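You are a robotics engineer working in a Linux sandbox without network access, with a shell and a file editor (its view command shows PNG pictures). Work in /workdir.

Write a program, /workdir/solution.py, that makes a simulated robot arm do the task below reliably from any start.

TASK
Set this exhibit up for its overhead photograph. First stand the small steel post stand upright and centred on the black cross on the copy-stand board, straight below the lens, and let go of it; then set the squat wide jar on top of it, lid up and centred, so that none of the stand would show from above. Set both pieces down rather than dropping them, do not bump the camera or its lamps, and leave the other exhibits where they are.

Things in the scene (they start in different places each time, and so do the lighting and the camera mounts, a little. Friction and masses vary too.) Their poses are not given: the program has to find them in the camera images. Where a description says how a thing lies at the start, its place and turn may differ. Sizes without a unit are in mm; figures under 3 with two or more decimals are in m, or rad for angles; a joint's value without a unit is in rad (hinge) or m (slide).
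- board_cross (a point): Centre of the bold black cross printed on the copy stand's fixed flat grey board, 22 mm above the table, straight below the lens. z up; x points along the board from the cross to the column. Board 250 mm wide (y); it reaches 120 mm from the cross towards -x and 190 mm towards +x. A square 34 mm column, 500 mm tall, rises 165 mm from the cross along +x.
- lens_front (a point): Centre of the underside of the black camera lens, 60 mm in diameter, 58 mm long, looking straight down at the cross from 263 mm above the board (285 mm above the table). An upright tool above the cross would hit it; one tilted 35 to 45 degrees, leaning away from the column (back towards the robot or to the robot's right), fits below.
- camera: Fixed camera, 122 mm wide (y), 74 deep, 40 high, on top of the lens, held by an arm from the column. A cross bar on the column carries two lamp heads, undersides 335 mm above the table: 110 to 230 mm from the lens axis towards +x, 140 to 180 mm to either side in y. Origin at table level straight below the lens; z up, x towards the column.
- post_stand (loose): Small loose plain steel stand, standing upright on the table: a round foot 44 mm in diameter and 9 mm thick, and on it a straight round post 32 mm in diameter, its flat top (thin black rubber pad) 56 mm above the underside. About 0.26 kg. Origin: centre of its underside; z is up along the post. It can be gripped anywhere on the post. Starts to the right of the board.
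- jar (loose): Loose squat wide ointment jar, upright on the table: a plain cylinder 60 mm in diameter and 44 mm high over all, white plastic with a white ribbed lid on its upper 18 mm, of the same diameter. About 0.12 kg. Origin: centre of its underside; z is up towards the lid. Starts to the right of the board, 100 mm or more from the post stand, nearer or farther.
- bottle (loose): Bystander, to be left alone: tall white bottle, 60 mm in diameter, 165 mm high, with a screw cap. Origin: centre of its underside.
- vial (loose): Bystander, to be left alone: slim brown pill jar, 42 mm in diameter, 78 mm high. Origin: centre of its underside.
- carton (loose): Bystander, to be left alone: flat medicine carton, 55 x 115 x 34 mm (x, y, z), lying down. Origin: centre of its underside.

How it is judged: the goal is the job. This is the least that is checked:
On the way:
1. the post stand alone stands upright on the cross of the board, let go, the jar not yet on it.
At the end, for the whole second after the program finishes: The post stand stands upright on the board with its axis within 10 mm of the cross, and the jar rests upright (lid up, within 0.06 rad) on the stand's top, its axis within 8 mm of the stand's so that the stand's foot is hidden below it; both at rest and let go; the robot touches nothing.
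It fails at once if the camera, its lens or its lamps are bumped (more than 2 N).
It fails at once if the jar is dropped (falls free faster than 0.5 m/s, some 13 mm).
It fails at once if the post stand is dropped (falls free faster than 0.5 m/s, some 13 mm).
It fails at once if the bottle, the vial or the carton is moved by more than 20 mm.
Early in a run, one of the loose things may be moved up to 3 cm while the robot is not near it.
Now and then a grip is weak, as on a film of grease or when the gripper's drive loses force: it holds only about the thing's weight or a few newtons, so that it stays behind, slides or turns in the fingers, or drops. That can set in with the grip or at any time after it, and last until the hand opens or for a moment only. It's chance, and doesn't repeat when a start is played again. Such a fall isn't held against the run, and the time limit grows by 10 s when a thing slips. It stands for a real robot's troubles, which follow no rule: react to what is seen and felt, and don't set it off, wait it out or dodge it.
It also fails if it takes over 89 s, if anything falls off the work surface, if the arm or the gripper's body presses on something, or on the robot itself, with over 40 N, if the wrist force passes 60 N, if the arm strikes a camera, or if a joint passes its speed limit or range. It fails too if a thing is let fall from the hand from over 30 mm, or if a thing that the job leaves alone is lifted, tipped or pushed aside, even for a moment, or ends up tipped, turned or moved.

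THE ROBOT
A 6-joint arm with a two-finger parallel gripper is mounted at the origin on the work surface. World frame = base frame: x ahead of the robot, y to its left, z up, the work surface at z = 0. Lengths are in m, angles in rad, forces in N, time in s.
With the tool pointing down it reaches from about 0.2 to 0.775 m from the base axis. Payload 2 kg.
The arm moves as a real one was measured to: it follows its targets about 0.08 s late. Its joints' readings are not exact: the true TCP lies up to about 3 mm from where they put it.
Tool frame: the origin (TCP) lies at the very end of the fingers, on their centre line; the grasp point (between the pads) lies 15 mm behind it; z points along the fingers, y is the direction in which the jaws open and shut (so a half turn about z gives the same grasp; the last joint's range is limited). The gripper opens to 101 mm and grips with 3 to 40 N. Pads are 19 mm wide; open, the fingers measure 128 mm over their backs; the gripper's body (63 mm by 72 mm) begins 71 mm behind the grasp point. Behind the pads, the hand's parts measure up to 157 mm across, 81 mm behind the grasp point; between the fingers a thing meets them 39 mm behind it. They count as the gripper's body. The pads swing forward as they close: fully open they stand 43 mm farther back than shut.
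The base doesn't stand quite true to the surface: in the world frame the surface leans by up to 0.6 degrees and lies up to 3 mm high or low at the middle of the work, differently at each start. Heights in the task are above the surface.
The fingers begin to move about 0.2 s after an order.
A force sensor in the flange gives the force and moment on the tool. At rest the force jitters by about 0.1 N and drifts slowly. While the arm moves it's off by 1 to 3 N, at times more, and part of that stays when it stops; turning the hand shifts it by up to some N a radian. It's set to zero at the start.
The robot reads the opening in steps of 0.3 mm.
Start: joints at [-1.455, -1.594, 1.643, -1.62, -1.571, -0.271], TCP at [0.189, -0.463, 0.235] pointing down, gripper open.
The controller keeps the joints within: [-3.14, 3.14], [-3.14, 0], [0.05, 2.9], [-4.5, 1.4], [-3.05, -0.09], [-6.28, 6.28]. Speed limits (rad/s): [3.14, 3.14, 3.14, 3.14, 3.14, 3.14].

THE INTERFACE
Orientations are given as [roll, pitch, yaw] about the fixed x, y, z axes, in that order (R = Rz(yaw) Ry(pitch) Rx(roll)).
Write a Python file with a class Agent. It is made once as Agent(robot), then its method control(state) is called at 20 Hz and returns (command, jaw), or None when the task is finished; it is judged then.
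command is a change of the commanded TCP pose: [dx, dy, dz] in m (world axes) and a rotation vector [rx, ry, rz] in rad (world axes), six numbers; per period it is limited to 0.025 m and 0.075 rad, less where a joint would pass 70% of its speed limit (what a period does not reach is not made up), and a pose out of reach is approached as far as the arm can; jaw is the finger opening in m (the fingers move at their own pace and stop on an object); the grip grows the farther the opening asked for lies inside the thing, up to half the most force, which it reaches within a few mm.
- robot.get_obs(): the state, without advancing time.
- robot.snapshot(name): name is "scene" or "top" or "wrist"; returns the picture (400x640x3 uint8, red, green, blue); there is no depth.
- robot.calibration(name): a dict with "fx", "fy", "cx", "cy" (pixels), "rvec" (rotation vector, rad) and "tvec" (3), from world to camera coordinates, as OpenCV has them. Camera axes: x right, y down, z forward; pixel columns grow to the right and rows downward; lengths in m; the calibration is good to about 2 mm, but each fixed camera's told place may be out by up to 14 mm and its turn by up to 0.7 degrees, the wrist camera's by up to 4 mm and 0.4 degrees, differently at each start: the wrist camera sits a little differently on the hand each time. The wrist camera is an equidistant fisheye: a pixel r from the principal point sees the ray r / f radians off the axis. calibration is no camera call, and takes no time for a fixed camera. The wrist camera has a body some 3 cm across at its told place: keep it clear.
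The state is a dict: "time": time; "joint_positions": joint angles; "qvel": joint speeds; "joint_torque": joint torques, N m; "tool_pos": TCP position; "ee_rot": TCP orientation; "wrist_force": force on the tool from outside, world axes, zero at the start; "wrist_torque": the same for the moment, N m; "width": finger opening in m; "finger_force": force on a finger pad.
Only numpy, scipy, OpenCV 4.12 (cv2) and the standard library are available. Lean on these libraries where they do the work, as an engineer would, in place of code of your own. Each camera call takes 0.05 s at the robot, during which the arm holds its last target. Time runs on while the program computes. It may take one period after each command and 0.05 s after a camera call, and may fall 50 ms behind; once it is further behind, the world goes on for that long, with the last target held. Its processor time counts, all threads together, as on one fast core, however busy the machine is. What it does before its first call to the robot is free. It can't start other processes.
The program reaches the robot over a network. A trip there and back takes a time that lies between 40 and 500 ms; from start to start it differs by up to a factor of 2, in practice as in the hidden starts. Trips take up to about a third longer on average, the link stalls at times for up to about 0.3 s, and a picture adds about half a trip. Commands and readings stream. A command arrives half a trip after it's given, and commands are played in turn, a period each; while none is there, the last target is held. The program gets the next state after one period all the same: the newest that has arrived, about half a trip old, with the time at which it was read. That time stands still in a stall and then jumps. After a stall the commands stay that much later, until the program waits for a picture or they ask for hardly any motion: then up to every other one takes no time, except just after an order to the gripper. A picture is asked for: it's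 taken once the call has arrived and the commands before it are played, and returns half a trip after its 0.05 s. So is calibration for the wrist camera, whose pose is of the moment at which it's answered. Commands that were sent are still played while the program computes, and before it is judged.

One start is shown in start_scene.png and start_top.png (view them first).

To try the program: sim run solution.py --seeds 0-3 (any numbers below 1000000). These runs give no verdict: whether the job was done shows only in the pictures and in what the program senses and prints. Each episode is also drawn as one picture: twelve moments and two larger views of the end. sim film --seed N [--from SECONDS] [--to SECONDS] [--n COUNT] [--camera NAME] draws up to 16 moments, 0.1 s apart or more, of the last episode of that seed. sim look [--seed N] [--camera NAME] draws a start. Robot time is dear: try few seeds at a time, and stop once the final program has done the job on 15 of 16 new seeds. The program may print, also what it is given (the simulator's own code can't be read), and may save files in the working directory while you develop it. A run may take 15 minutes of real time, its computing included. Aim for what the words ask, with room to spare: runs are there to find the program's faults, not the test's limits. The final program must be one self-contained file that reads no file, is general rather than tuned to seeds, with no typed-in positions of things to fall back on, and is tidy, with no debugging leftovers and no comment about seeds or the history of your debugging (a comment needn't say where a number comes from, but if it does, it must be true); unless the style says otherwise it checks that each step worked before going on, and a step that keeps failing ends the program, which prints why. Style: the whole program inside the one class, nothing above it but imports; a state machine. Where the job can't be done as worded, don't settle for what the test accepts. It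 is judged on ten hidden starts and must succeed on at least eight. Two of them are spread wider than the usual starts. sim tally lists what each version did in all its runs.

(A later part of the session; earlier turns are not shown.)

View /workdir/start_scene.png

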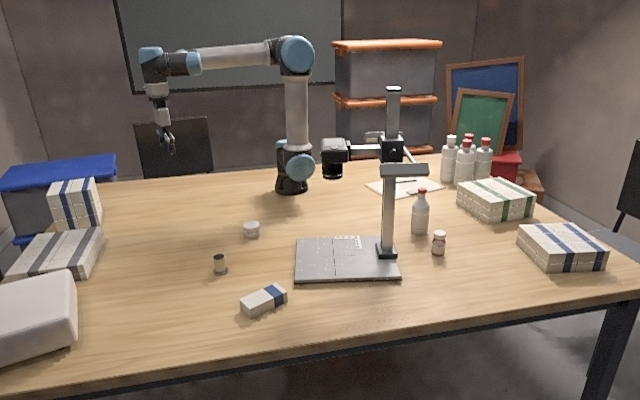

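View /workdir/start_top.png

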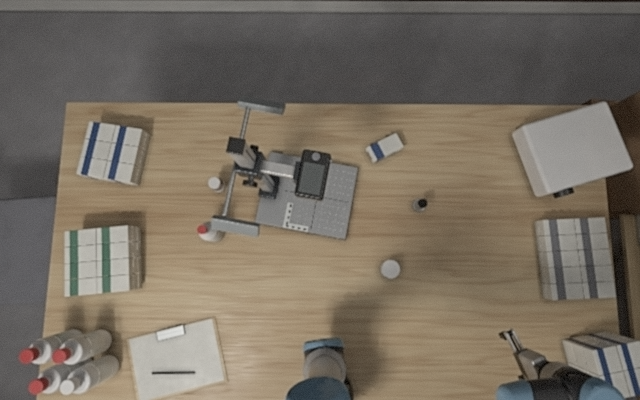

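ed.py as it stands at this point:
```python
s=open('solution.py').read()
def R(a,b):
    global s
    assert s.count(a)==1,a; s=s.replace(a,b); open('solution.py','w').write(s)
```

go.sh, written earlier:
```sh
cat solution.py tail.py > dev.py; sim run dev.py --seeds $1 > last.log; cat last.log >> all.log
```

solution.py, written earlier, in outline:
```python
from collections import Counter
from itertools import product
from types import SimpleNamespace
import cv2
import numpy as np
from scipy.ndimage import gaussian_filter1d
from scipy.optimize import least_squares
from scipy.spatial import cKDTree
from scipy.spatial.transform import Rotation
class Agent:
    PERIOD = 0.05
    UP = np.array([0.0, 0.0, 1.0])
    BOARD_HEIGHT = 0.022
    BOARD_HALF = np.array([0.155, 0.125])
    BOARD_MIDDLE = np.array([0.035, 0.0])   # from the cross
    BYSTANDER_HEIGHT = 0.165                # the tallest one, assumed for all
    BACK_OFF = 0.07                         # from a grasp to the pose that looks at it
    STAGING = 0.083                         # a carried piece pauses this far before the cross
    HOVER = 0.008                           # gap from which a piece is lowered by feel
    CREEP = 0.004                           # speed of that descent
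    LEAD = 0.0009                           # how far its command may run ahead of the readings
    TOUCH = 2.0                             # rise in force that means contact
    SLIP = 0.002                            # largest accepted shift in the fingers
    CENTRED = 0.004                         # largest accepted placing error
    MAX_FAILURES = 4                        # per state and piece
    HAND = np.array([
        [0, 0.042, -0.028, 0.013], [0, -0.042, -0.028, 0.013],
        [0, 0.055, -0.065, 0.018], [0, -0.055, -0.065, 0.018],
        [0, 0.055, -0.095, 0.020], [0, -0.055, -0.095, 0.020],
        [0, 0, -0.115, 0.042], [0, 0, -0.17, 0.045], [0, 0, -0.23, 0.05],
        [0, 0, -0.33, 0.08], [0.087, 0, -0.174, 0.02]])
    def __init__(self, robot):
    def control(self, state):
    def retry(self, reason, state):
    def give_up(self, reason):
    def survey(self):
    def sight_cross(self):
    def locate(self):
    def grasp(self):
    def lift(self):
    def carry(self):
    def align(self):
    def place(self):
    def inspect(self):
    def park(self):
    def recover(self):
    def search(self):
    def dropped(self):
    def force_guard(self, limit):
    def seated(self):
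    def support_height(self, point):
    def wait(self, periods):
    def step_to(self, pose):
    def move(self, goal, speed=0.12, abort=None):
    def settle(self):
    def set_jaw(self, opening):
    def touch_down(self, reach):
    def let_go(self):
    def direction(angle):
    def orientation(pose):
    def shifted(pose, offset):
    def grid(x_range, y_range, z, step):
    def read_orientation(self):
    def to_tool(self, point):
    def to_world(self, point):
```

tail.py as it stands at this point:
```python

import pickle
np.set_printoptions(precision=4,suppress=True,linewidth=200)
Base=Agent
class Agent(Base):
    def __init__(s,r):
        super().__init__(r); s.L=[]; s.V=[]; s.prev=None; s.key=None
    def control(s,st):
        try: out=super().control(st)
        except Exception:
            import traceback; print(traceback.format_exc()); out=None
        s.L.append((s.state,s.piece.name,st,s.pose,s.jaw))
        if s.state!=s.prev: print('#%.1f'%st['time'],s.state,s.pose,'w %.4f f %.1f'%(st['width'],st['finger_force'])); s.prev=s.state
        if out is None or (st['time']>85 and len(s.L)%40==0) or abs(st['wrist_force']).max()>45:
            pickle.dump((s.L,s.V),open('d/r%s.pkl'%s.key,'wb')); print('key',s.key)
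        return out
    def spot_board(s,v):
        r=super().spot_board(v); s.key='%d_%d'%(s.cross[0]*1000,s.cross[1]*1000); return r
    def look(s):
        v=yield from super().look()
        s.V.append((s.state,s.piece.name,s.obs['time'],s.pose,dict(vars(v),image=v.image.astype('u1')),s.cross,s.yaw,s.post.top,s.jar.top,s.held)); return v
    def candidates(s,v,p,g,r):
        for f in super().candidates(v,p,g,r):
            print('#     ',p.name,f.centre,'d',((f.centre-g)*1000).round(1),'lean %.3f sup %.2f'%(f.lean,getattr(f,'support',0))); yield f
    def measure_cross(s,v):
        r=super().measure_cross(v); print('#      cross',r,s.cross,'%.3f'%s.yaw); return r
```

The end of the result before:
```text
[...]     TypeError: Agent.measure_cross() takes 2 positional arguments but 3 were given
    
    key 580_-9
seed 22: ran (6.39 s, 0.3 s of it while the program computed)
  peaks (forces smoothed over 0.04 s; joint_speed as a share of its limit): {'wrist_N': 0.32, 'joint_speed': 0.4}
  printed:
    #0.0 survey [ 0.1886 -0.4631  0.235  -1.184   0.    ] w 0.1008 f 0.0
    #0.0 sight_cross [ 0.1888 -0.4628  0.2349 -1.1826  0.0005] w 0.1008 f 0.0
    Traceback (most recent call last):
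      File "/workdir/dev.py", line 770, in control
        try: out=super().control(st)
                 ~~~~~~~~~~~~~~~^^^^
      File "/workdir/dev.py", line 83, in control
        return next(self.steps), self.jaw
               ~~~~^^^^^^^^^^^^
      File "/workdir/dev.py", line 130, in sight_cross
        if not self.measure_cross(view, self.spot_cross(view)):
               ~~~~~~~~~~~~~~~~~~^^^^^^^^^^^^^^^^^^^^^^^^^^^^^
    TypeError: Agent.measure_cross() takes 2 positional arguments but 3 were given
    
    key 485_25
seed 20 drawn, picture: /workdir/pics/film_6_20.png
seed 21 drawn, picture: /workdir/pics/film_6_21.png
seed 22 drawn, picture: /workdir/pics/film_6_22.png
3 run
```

```bash
cd /workdir; sed -i 's/def measure_cross(s,v):/def measure_cross(s,*v):/; s/super().measure_cross(v)/super().measure_cross(*v)/' tail.py; sh go.sh 20; cat last.log; grep -q Traceback last.log || { sh go.sh 21-22; cat last.log; }
```

```text
seed 20: ran (35.39 s, 0.3 s of it while the program computed)
  peaks (forces smoothed over 0.04 s; joint_speed as a share of its limit): {'wrist_N': 5.91, 'joint_speed': 0.33}
  printed:
    #0.0 survey [ 0.1886 -0.4631  0.235  -1.184   0.    ] w 0.1008 f 0.0
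    #0.0 sight_cross [ 0.1888 -0.4629  0.2349 -1.1826  0.0005] w 0.1008 f 0.0
    #      cross True [ 0.6246 -0.041   0.0222] 1.211
    #4.5 locate [ 0.5737 -0.196   0.132   1.2217  0.8378] w 0.0659 f 0.0
    #      post stand [ 0.4558 -0.3075  0.0602] d [-16.8  -9.5   4. ] lean 0.045 sup 1.00
    #      jar [ 0.5718 -0.276   0.0476] d [ 0.3 -2.   3.4] lean 0.005 sup 0.90
    #      post stand [ 0.4565 -0.3062  0.058 ] d [ 0.8  1.3 -2.2] lean 0.049 sup 0.99
    #      jar [ 0.5717 -0.2758  0.0475] d [-0.1  0.1 -0.1] lean 0.005 sup 0.92
    #8.0 grasp [ 0.4342 -0.3394  0.0758  0.9773  0.8378] w 0.0659 f 0.0
    #      post stand [ 0.4564 -0.3076  0.061 ] d [-0.1 -1.4  3. ] lean 0.037 sup 0.83
    #10.7 lift [ 0.4636 -0.2958  0.0281  0.9773  0.8378] w 0.0312 f 19.7
    #      post stand [ 0.4562 -0.3076  0.0699] d [-0.2 -0.  -0.1] lean 0.053 sup 0.82
    #11.6 carry [ 0.4636 -0.2958  0.0376  0.9773  0.8378] w 0.0312 f 19.4
    #13.9 align [ 0.5998 -0.1054  0.057   1.2105  0.8378] w 0.0312 f 19.4
    #      post stand [ 0.5952 -0.1188  0.0904] d [-0.1 -0.2  0.2] lean 0.026 sup 0.81
    #      cross True [ 0.6249 -0.0417  0.0231] 1.211
    #14.4 place [ 0.5998 -0.1054  0.057   1.2105  0.8378] w 0.0312 f 19.4
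    #      post stand [ 0.6249 -0.0416  0.0869] d [ 0.   0.1 -0.2] lean 0.026 sup 0.79
    #18.9 inspect [ 0.6111 -0.0771  0.0963  1.2105  0.8378] w 0.0659 f 0.0
    #      cross True [ 0.6246 -0.0423  0.0229] 1.210
    #      post stand [ 0.625  -0.0403  0.0795] d [ 0.1  1.3 -3.2] lean 0.057 sup 0.99
    19.5 s: the post stand is set, seen 2.4 mm off centre
    #19.5 locate [ 0.6111 -0.0771  0.0963  1.2105  0.8378] w 0.0659 f 0.0
    #      jar [ 0.5721 -0.2761  0.0479] d [ 0.3 -0.3  0.4] lean 0.011 sup 0.97
    #21.8 grasp [ 0.5561 -0.3083  0.0548  1.1213  0.9599] w 0.0900 f 0.0
    #      jar [ 0.5728 -0.2758  0.048 ] d [0.7 0.4 0. ] lean 0.022 sup 0.96
    #24.5 lift [ 0.581  -0.2577  0.016   1.1213  0.9599] w 0.0594 f 22.5
    #      jar [ 0.5726 -0.2758  0.0567] d [-0.2  0.  -0.3] lean 0.021 sup 0.99
    #25.4 carry [ 0.581  -0.2577  0.0257  1.1213  0.9599] w 0.0594 f 22.4
    #26.9 align [ 0.602  -0.1012  0.0468  1.2101  0.9599] w 0.0594 f 22.4
    #      jar [ 0.5954 -0.1199  0.0789] d [ 0.1  0.1 -0.1] lean 0.020 sup 0.99
    #      cross False [ 0.6246 -0.0423  0.0229] 1.210
    #      post stand [ 0.6261 -0.0377  0.0783] d [ 1.   2.3 -0.7] lean 0.045 sup 0.96
    #27.4 place [ 0.602  -0.1012  0.0477  1.2101  0.9599] w 0.0594 f 22.4
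    #      jar [ 0.6257 -0.0386  0.131 ] d [-0.1 -0.2  0.1] lean 0.025 sup 0.96
    #33.4 inspect [ 0.6123 -0.0732  0.1324  1.2101  0.9599] w 0.0900 f 0.0
    #      jar [ 0.6252 -0.0391  0.1244] d [-0.6 -0.7 -0. ] lean 0.013 sup 0.96
    34.0 s: the jar is set, seen 0.9 mm off centre
    #34.0 done [ 0.6123 -0.0732  0.1324  1.2101  0.9599] w 0.0900 f 0.0
    key 625_-54
seed 20 drawn, picture: /workdir/pics/film_7_20.png
1 run
seed 21: ran (33.38 s, 0.27 s of it while the program computed)
  peaks (forces smoothed over 0.04 s; joint_speed as a share of its limit): {'wrist_N': 9.77, 'joint_speed': 0.35}
  printed:
    #0.0 survey [ 0.1886 -0.4631  0.235  -1.184   0.    ] w 0.1008 f 0.0
    #0.0 sight_cross [ 0.1888 -0.4628  0.2349 -1.1824  0.0006] w 0.1008 f 0.0
    #      cross True [ 0.5686 -0.0213  0.0224] 1.031
    #4.3 locate [ 0.5005 -0.1372  0.132   1.0123  0.8378] w 0.0659 f 0.0
    #      post stand [ 0.5181 -0.2629  0.0619] d [-0.5  0.5  5.5] lean 0.013 sup 0.96
    #      jar [ 0.688  -0.2311  0.046 ] d [22.4 -0.8  1.6] lean 0.005 sup 0.99
    #6.4 grasp [ 0.4988 -0.2962  0.0724  1.0309  0.8378] w 0.0659 f 0.0
    #      post stand [ 0.5185 -0.2638  0.0637] d [ 0.4 -0.9  1.8] lean 0.015 sup 0.81
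    #9.1 lift [ 0.5246 -0.252   0.032   1.0309  0.8378] w 0.0312 f 20.5
    #      post stand [ 0.5182 -0.2638  0.0725] d [-0.2  0.  -0.2] lean 0.039 sup 0.89
    #10.2 carry [ 0.5246 -0.252   0.0417  1.0309  0.8378] w 0.0312 f 20.2
    #11.8 align [ 0.5323 -0.0808  0.0584  1.0309  0.8378] w 0.0312 f 20.2
    #      post stand [ 0.5258 -0.0926  0.0905] d [-0.1 -0.   0.1] lean 0.021 sup 0.88
    #      cross True [ 0.5678 -0.0222  0.0238] 1.030
    #12.3 place [ 0.5323 -0.0808  0.0584  1.0309  0.8378] w 0.0312 f 20.2
    #      post stand [ 0.5678 -0.0223  0.088 ] d [-0.  -0.1  0.2] lean 0.046 sup 0.82
    #16.7 inspect [ 0.5476 -0.0549  0.0984  1.0309  0.8378] w 0.0659 f 0.0
    #      cross True [ 0.5676 -0.0225  0.0231] 1.031
    #      post stand [ 0.5685 -0.0219  0.082 ] d [ 0.7  0.2 -1.8] lean 0.011 sup 0.96
    17.3 s: the post stand is set, seen 2.6 mm off centre
    #17.3 locate [ 0.5476 -0.0549  0.0984  1.0309  0.8378] w 0.0659 f 0.0
    #      jar [ 0.6856 -0.2313  0.0466] d [-2.4 -0.2  0.6] lean 0.005 sup 0.99
    #19.6 grasp [ 0.6693 -0.2621  0.0533  1.0314  0.9599] w 0.0900 f 0.0
    #      jar [ 0.6861 -0.2319  0.0471] d [ 0.5 -0.5  0.5] lean 0.022 sup 0.94
    #22.2 lift [ 0.6961 -0.2137  0.0147  1.0314  0.9599] w 0.0594 f 24.2
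    #      jar [ 0.6859 -0.2318  0.0558] d [-0.2  0.  -0.4] lean 0.021 sup 0.97
    #23.1 carry [ 0.6961 -0.2137  0.0244  1.0314  0.9599] w 0.0594 f 24.1
    #25.1 align [ 0.5352 -0.0756  0.0466  1.0314  0.9599] w 0.0594 f 24.1
    #      jar [ 0.525  -0.0938  0.0795] d [-0.  -0.1  0.4] lean 0.018 sup 0.99
    #      cross False [ 0.5676 -0.0225  0.0231] 1.031
    #      post stand [ 0.5701 -0.0191  0.0797] d [0.7 1.4 0.6] lean 0.041 sup 0.96
    #25.6 place [ 0.5352 -0.0756  0.0475  1.0314  0.9599] w 0.0594 f 24.1
    #      jar [ 0.5704 -0.0185  0.131 ] d [-0.1  0.1 -0.1] lean 0.020 sup 0.97
    #31.4 inspect [ 0.5512 -0.0496  0.1317  1.0314  0.9599] w 0.0900 f 0.0
    #      jar [ 0.5708 -0.0186  0.1239] d [ 0.3 -0.  -0.4] lean 0.005 sup 0.99
    32.0 s: the jar is set, seen 0.3 mm off centre
    #32.0 done [ 0.5512 -0.0496  0.1317  1.0314  0.9599] w 0.0900 f 0.0
    key 580_-9
seed 22: ran (37.98 s, 0.28 s of it while the program computed)
  peaks (forces smoothed over 0.04 s; joint_speed as a share of its limit): {'wrist_N': 6.18, 'joint_speed': 0.4}
  printed:
    #0.0 survey [ 0.1886 -0.4631  0.235  -1.184   0.    ] w 0.1008 f 0.0
    #0.0 sight_cross [ 0.1888 -0.4628  0.2349 -1.1826  0.0005] w 0.1008 f 0.0
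    #      cross True [0.4911 0.0303 0.0163] 1.261
    #4.7 locate [ 0.4386 -0.1177  0.132   1.2566  0.8378] w 0.0659 f 0.0
    #      post stand [ 0.4954 -0.2691  0.0544] d [-10.7  10.6   4.1] lean 0.022 sup 0.99
    #      jar [ 0.489  -0.1704  0.0418] d [-2.1 -1.7  3.5] lean -0.001 sup 0.97
    #      post stand [ 0.4953 -0.2692  0.0545] d [-0.1 -0.1  0.1] lean 0.002 sup 0.99
    #      jar [ 0.4891 -0.1701  0.0414] d [ 0.1  0.3 -0.4] lean -0.000 sup 1.00
    #8.4 grasp [ 0.4769 -0.303   0.0702  1.0732  0.8378] w 0.0659 f 0.0
    #      post stand [ 0.4959 -0.2703  0.0565] d [ 0.6 -1.1  2. ] lean 0.043 sup 0.81
    #11.4 lift [ 0.5013 -0.2581  0.0246  1.0732  0.8378] w 0.0312 f 20.3
    #      post stand [ 0.4957 -0.2703  0.0651] d [-0.2  0.  -0.4] lean 0.033 sup 0.82
    #12.5 carry [ 0.5013 -0.2581  0.0343  1.0732  0.8378] w 0.0312 f 20.0
    #15.0 align [ 0.4691 -0.0357  0.0524  1.2609  0.8378] w 0.0312 f 20.0
    #      post stand [ 0.4657 -0.0487  0.0845] d [-0.1  0.   0.2] lean 0.043 sup 0.86
    #      cross True [0.4907 0.0288 0.0171] 1.259
    #15.8 place [ 0.4691 -0.0357  0.0524  1.2609  0.8378] w 0.0312 f 20.0
    #      post stand [0.4908 0.0291 0.0806] d [ 0.1  0.2 -0.5] lean 0.034 sup 0.81
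    #20.5 inspect [ 0.4782 -0.0079  0.0918  1.2609  0.8378] w 0.0659 f 0.0
    #      cross True [0.4907 0.0283 0.0165] 1.262
    #      post stand [0.491  0.029  0.0753] d [ 0.3  0.2 -1.2] lean 0.004 sup 0.99
    21.2 s: the post stand is set, seen 2.3 mm off centre
    #21.2 locate [ 0.4782 -0.0079  0.0918  1.2609  0.8378] w 0.0659 f 0.0
    #      jar [ 0.4895 -0.1696  0.0406] d [ 0.4  0.5 -0.9] lean -0.002 sup 1.00
    #23.5 grasp [ 0.4773 -0.2041  0.0486  1.2361  0.9599] w 0.0900 f 0.0
    #      jar [ 0.4905 -0.1704  0.0413] d [ 0.9 -0.8  0.7] lean 0.018 sup 1.00
    #26.4 lift [ 0.4963 -0.1503  0.0087  1.2361  0.9599] w 0.0594 f 22.4
    #      jar [ 0.4903 -0.1704  0.05  ] d [-0.2  0.  -0.2] lean 0.018 sup 0.99
    #27.4 carry [ 0.4963 -0.1503  0.0184  1.2361  0.9599] w 0.0594 f 22.3
    #28.7 align [ 0.4709 -0.0304  0.0397  1.2617  0.9599] w 0.0594 f 22.3
    #      jar [ 0.4654 -0.0506  0.0724] d [-0.1  0.1 -0.2] lean 0.023 sup 0.96
    #      cross False [0.4907 0.0283 0.0165] 1.262
    #      post stand [0.4918 0.0321 0.0735] d [0.4 1.6 0.9] lean 0.038 sup 0.94
    #29.4 place [ 0.4709 -0.0304  0.0406  1.2617  0.9599] w 0.0594 f 22.3
    #      jar [0.4921 0.0331 0.1245] d [-0. -0. -0.] lean 0.027 sup 0.96
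    #35.7 inspect [ 0.4802 -0.0013  0.1254  1.2617  0.9599] w 0.0900 f 0.0
    #      jar [0.4924 0.0332 0.1177] d [ 0.2  0.1 -0.2] lean -0.002 sup 0.94
    36.5 s: the jar is set, seen 0.2 mm off centre
    #36.5 done [ 0.4802 -0.0013  0.1254  1.2617  0.9599] w 0.0900 f 0.0
    key 485_25
seed 21 drawn, picture: /workdir/pics/film_9_21.png
seed 22 drawn, picture: /workdir/pics/film_9_22.png
2 run
```

```bash
cd /workdir; cat > a4.py <<'E'
import pickle,glob,cv2,numpy as np
from types import SimpleNamespace as NS
from solution import Agent
def proj(v,P):
    r=(P-v.origin)@v.turn.as_matrix(); o=np.linalg.norm(r[...,:2],axis=-1,keepdims=True); return r[...,:2]/o*np.arctan2(o,r[...,2:])*v.focal+v.centre
rows=[]
for k in ('625_-54','580_-9','485_25'):
    L,V=pickle.load(open(f'd/r{k}.pkl','rb')); row=[]
    for want in (('locate','post stand'),('place','post stand'),('inspect','post stand'),('align','jar')):
        x=[x for x in V if x[:2]==want][-1]; v=NS(**x[4]); c=x[5]+[0,0,.056] if want[0]!='locate' else x[7]
        u=proj(v,c).astype(int)-[40,35]; im=cv2.resize(v.image[u[1]:u[1]+90,u[0]:u[0]+80,::-1],None,fx=6,fy=6,interpolation=2); im=cv2.convertScaleAbs(im,alpha=1.6)
        for r,dz in ((.016,0),(.022,-.047)):
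          for p in proj(v,c+[0,0,dz]+r*Agent.direction(np.arange(24)*np.pi/12)): cv2.circle(im,((p-u+.5)*6).astype(int),1,(0,0,255),-1)
        row.append(im)
    rows.append(np.hstack(row))
cv2.imwrite('m.png',np.vstack(rows))
E
python3 a4.py
```

View /workdir/m.png

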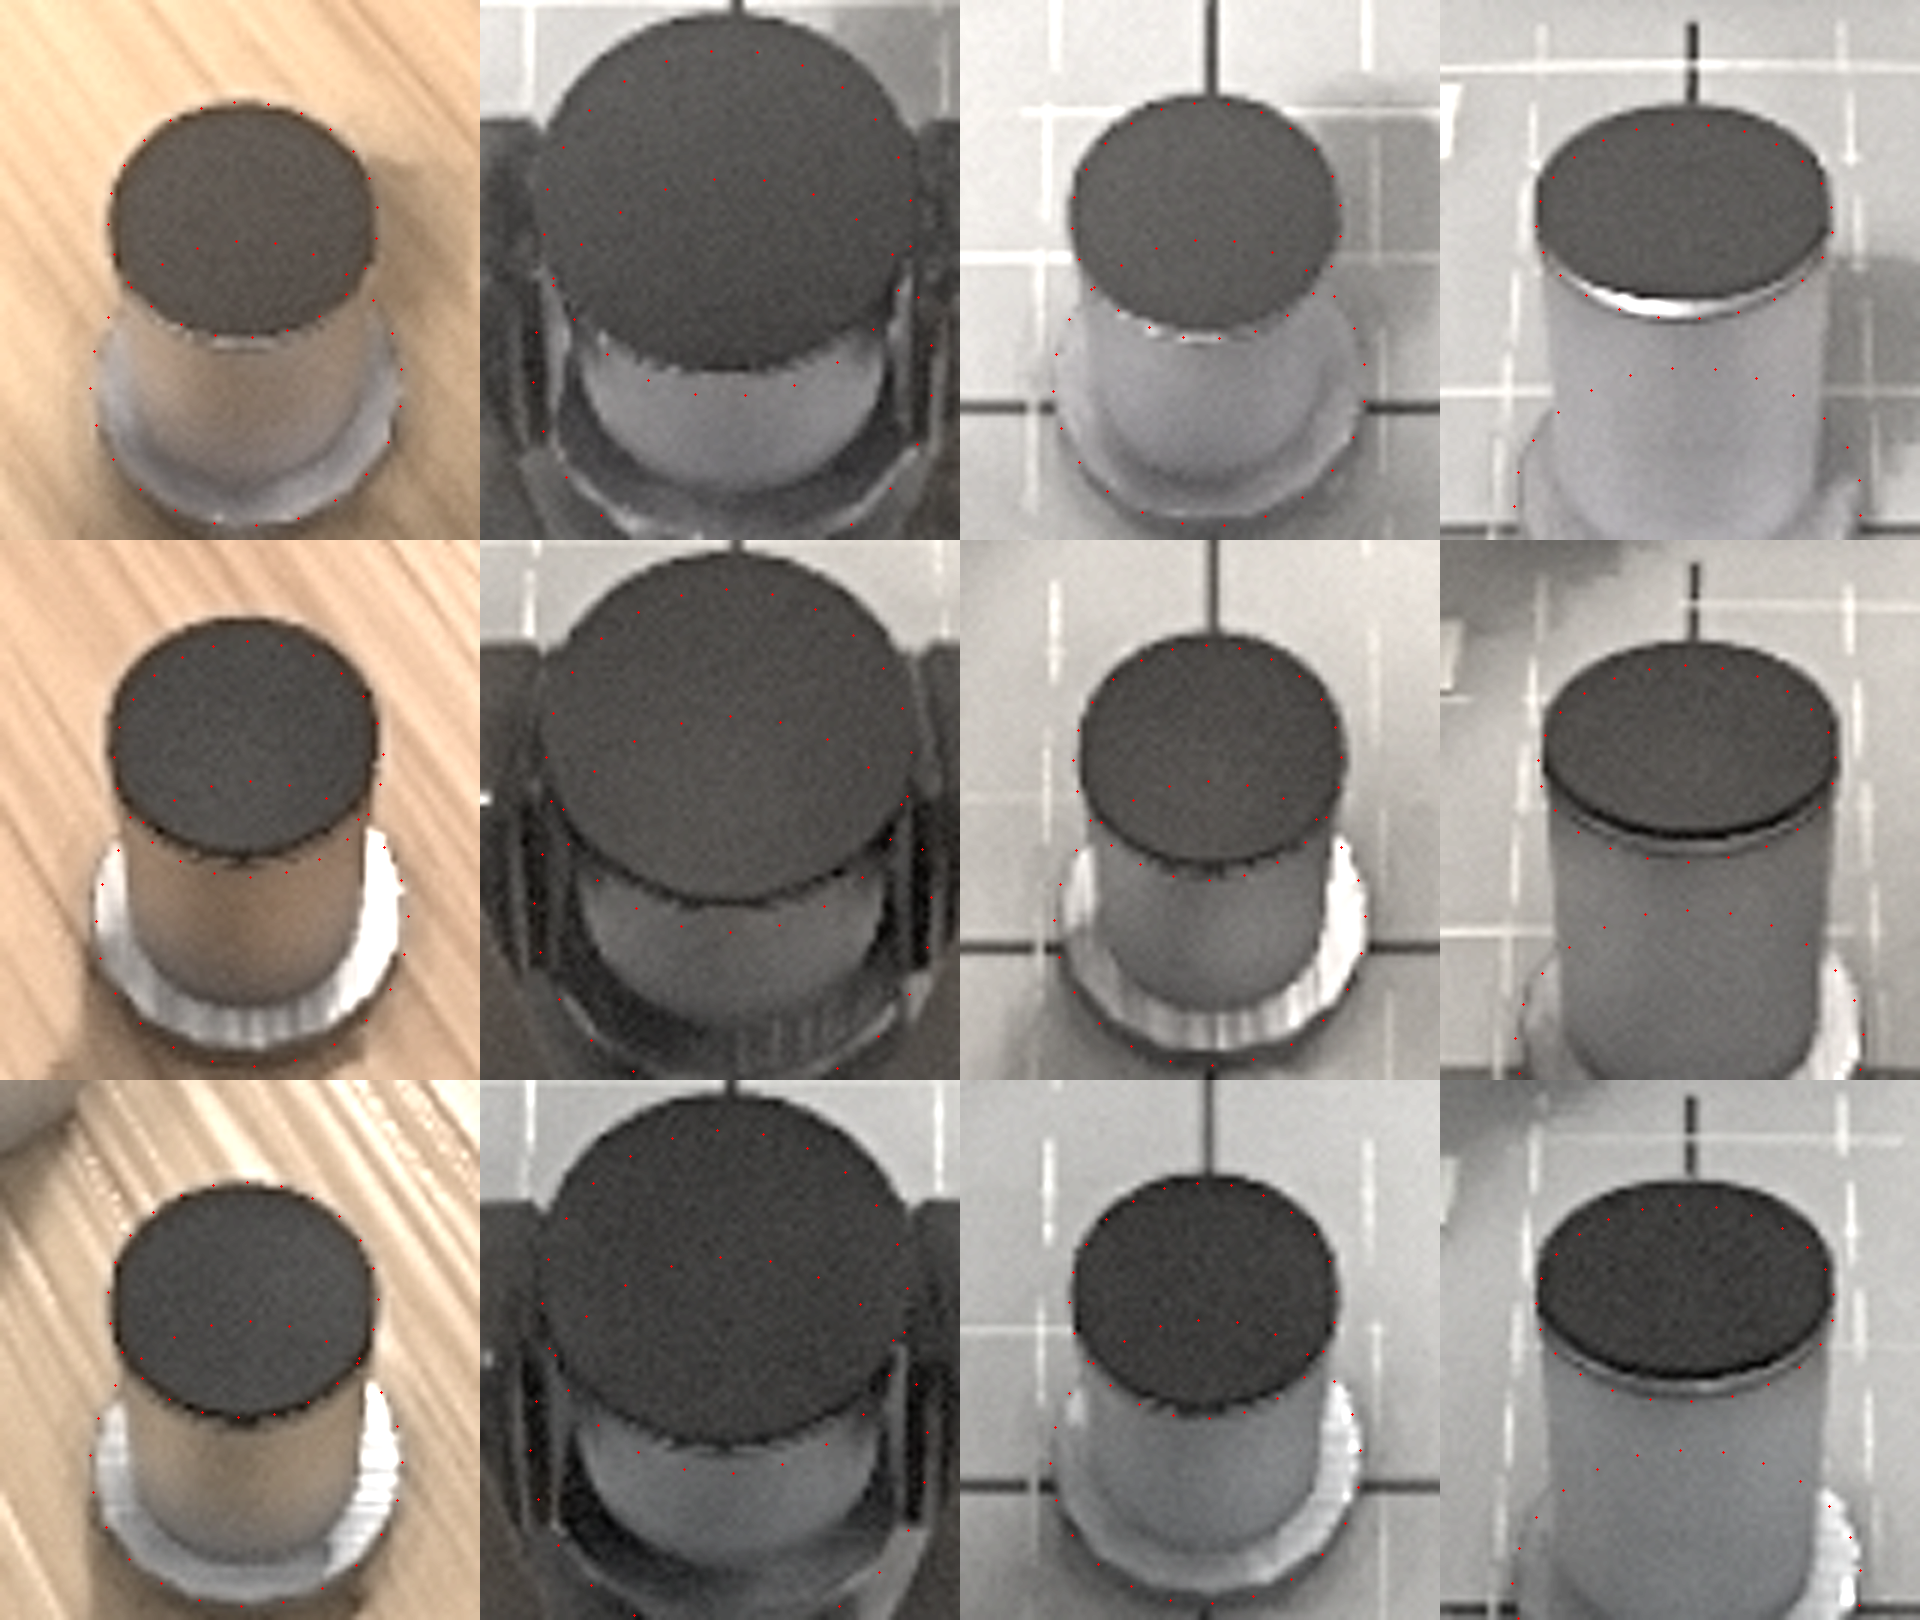

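```bash
cd /workdir; python3 - <<'E'
from ed import R
R("rim=0.016, skirt=0.002","rim=0.0162, skirt=0.001")
R("np.abs(c[:, 1]) - self.BOARD_HALF[1]]","np.abs(c[:, 1]) - self.BOARD_FACE]")
R('''    BYSTANDER_HEIGHT =''','''    BOARD_FACE = 0.124                      # half width of the top face as it shows
    BYSTANDER_HEIGHT =''')
R("min(map(len, marks)) < 12","min(map(len, marks[1:])) < 25")
R('''            agreeing = np.split(np.abs(fit.fun) < 1.2, np.cumsum([len(m) for m in marks[:2]]))
            if min(map(np.sum, agreeing)) >= 12 and abs(self.cross[2] - self.BOARD_HEIGHT) < 0.018:
''','''            _, line, edges = np.split(np.abs(fit.fun) < 1.2, np.cumsum([len(m) for m in marks[:2]]))
            if line.sum() > 25 and edges.sum() > 90 and abs(fit.x[2] - self.BOARD_HEIGHT) < 0.018:
''')
E
cat > a5.py <<'E'
import pickle,glob,cv2,numpy as np
from types import SimpleNamespace as NS
from solution import Agent
np.set_printoptions(precision=1,suppress=True)
for k in ('495_105','625_-54','580_-9','485_25'):
    L,V=pickle.load(open(f'd/r{k}.pkl','rb')); print(k)
    for x in V:
        a=Agent(None); a.pose=x[3]; v=NS(**x[4]); v.image=v.image.astype('f4'); a.cross,a.yaw,a.post.top,a.jar.top,a.held=x[5:]
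        if x[0] in('align','inspect','sight_cross'):
            ok=a.measure_cross(v,a.spot_cross(v) if x[0]=='sight_cross' else a.cross); print('  ',x[:2],ok,a.cross*1e3,end=' ')
            if x[0]=='inspect' or x[1]=='jar':
                pc=a.jar if x[:2]==('inspect','jar') else a.post
                f=next(a.candidates(v,pc,pc.top,.04)); print((f.centre-a.cross)*1e3,(a.find(v,pc,pc.top,.04)-a.cross)*1e3,'%.3f'%f.lean,end='')
            print()
E
python3 a5.py
```

```text
495_105
   ('sight_cross', 'post stand') True [482.6  98.3  24.4] 
   ('align', 'post stand') True [483.3  98.6  23.9] 
   ('inspect', 'post stand') True [483.2  98.1  24.3] [ 0.6  1.7 55.4] [ 0.4  1.4 56. ] -0.037
   ('align', 'jar') True [483.1  99.   23.5] [ 1.5  2.2 55.2] [ 1.   1.4 56. ] -0.008
   ('inspect', 'jar') True [483.   98.2  24.2] [ 1.8  4.4 98.3] [ 1.8  4.4 98.3] -0.006
625_-54
   ('sight_cross', 'post stand') True [624.  -42.7  24.5] 
   ('align', 'post stand') True [624.5 -42.7  24.8] 
   ('inspect', 'post stand') True [624.3 -43.2  25. ] [ 0.8  3.1 53.7] [ 0.4  1.9 56. ] 0.031
   ('align', 'jar') True [624.7 -42.6  24.6] [ 0.8  3.2 54.7] [ 0.3  1.8 56. ] 0.016
   ('inspect', 'jar') True [624.1 -43.5  24.7] [ 1.1  4.4 99.7] [ 1.1  4.4 99.7] 0.013
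580_-9
   ('sight_cross', 'post stand') True [567.7 -22.8  24.7] 
   ('align', 'post stand') True [567.3 -23.1  25.5] 
   ('inspect', 'post stand') True [567.2 -23.3  25.1] [ 1.5  1.6 55.9] [ 1.5  1.6 56. ] -0.022
   ('align', 'jar') True [567.  -23.3  25.7] [ 2.3  2.8 54.9] [ 1.7  1.8 56. ] 0.011
   ('inspect', 'jar') True [567.2 -23.2  24.6] [ 3.5  4.6 99.3] [ 3.5  4.6 99.3] 0.005
485_25
   ('sight_cross', 'post stand') True [490.5  28.6  18.7] 
   ('align', 'post stand') True [490.4  27.8  18.9] 
   ('inspect', 'post stand') True [490.4  27.5  18.6] [ 0.7  1.9 55.7] [ 0.6  1.7 56. ] -0.025
   ('align', 'jar') True [490.6  28.2  19.1] [ 0.8  2.5 55.2] [ 0.5  1.6 56. ] 0.008
   ('inspect', 'jar') True [490.6  28.1  18.4] [ 1.8  5.1 99.3] [ 1.8  5.1 99.3] -0.002
```

```bash
cd /workdir; for s in 46 9 16 39 11 15; do sh go.sh $s; cp last.log d/s$s.log; grep -v "^ *#" last.log; done
```

```text
seed 46: ran (50.28 s, 0.28 s of it while the program computed)
  peaks (forces smoothed over 0.04 s; joint_speed as a share of its limit): {'wrist_N': 8.64, 'joint_speed': 0.37}
  printed:
    13.1 s, align, post stand: it shifted in the fingers
    30.3 s: the post stand is set, seen 0.5 mm off centre
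    48.8 s: the jar is set, seen 0.3 mm off centre
    key 525_10
seed 46 drawn, picture: /workdir/pics/film_10_46.png
1 run
seed 9: ran (35.84 s, 0.28 s of it while the program computed)
  peaks (forces smoothed over 0.04 s; joint_speed as a share of its limit): {'wrist_N': 6.35, 'joint_speed': 0.31}
  printed:
    19.8 s: the post stand is set, seen 0.4 mm off centre
    34.4 s: the jar is set, seen 0.1 mm off centre
    key 675_-14
seed 9 drawn, picture: /workdir/pics/film_11_9.png
1 run
seed 16: ran (39.64 s, 0.29 s of it while the program computed)
  peaks (forces smoothed over 0.04 s; joint_speed as a share of its limit): {'wrist_N': 5.99, 'joint_speed': 0.4}
  printed:
    21.8 s: the post stand is set, seen 0.8 mm off centre
    38.2 s: the jar is set, seen 0.6 mm off centre
    key 485_135
seed 16 drawn, picture: /workdir/pics/film_12_16.png
1 run
seed 39: ran (41.8 s, 0.25 s of it while the program computed)
  peaks (forces smoothed over 0.04 s; joint_speed as a share of its limit): {'wrist_N': 3.88, 'joint_speed': 0.27}
  printed:
    23.3 s: the post stand is set, seen 0.9 mm off centre
    40.3 s: the jar is set, seen 0.8 mm off centre
    key 635_140
seed 39 drawn, picture: /workdir/pics/film_13_39.png
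1 run
seed 11: ran (41.45 s, 0.28 s of it while the program computed)
  peaks (forces smoothed over 0.04 s; joint_speed as a share of its limit): {'wrist_N': 10.87, 'joint_speed': 0.45}
  printed:
    22.9 s: the post stand is set, seen 0.4 mm off centre
    40.0 s: the jar is set, seen 0.7 mm off centre
    key 420_120
seed 11 drawn, picture: /workdir/pics/film_14_11.png
1 run
seed 15: ran (39.93 s, 0.29 s of it while the program computed)
  peaks (forces smoothed over 0.04 s; joint_speed as a share of its limit): {'wrist_N': 7.85, 'joint_speed': 0.39}
  printed:
    22.4 s: the post stand is set, seen 0.5 mm off centre
    38.5 s: the jar is set, seen 0.6 mm off centre
    key 530_0
seed 15 drawn, picture: /workdir/pics/film_15_15.png
1 run
```

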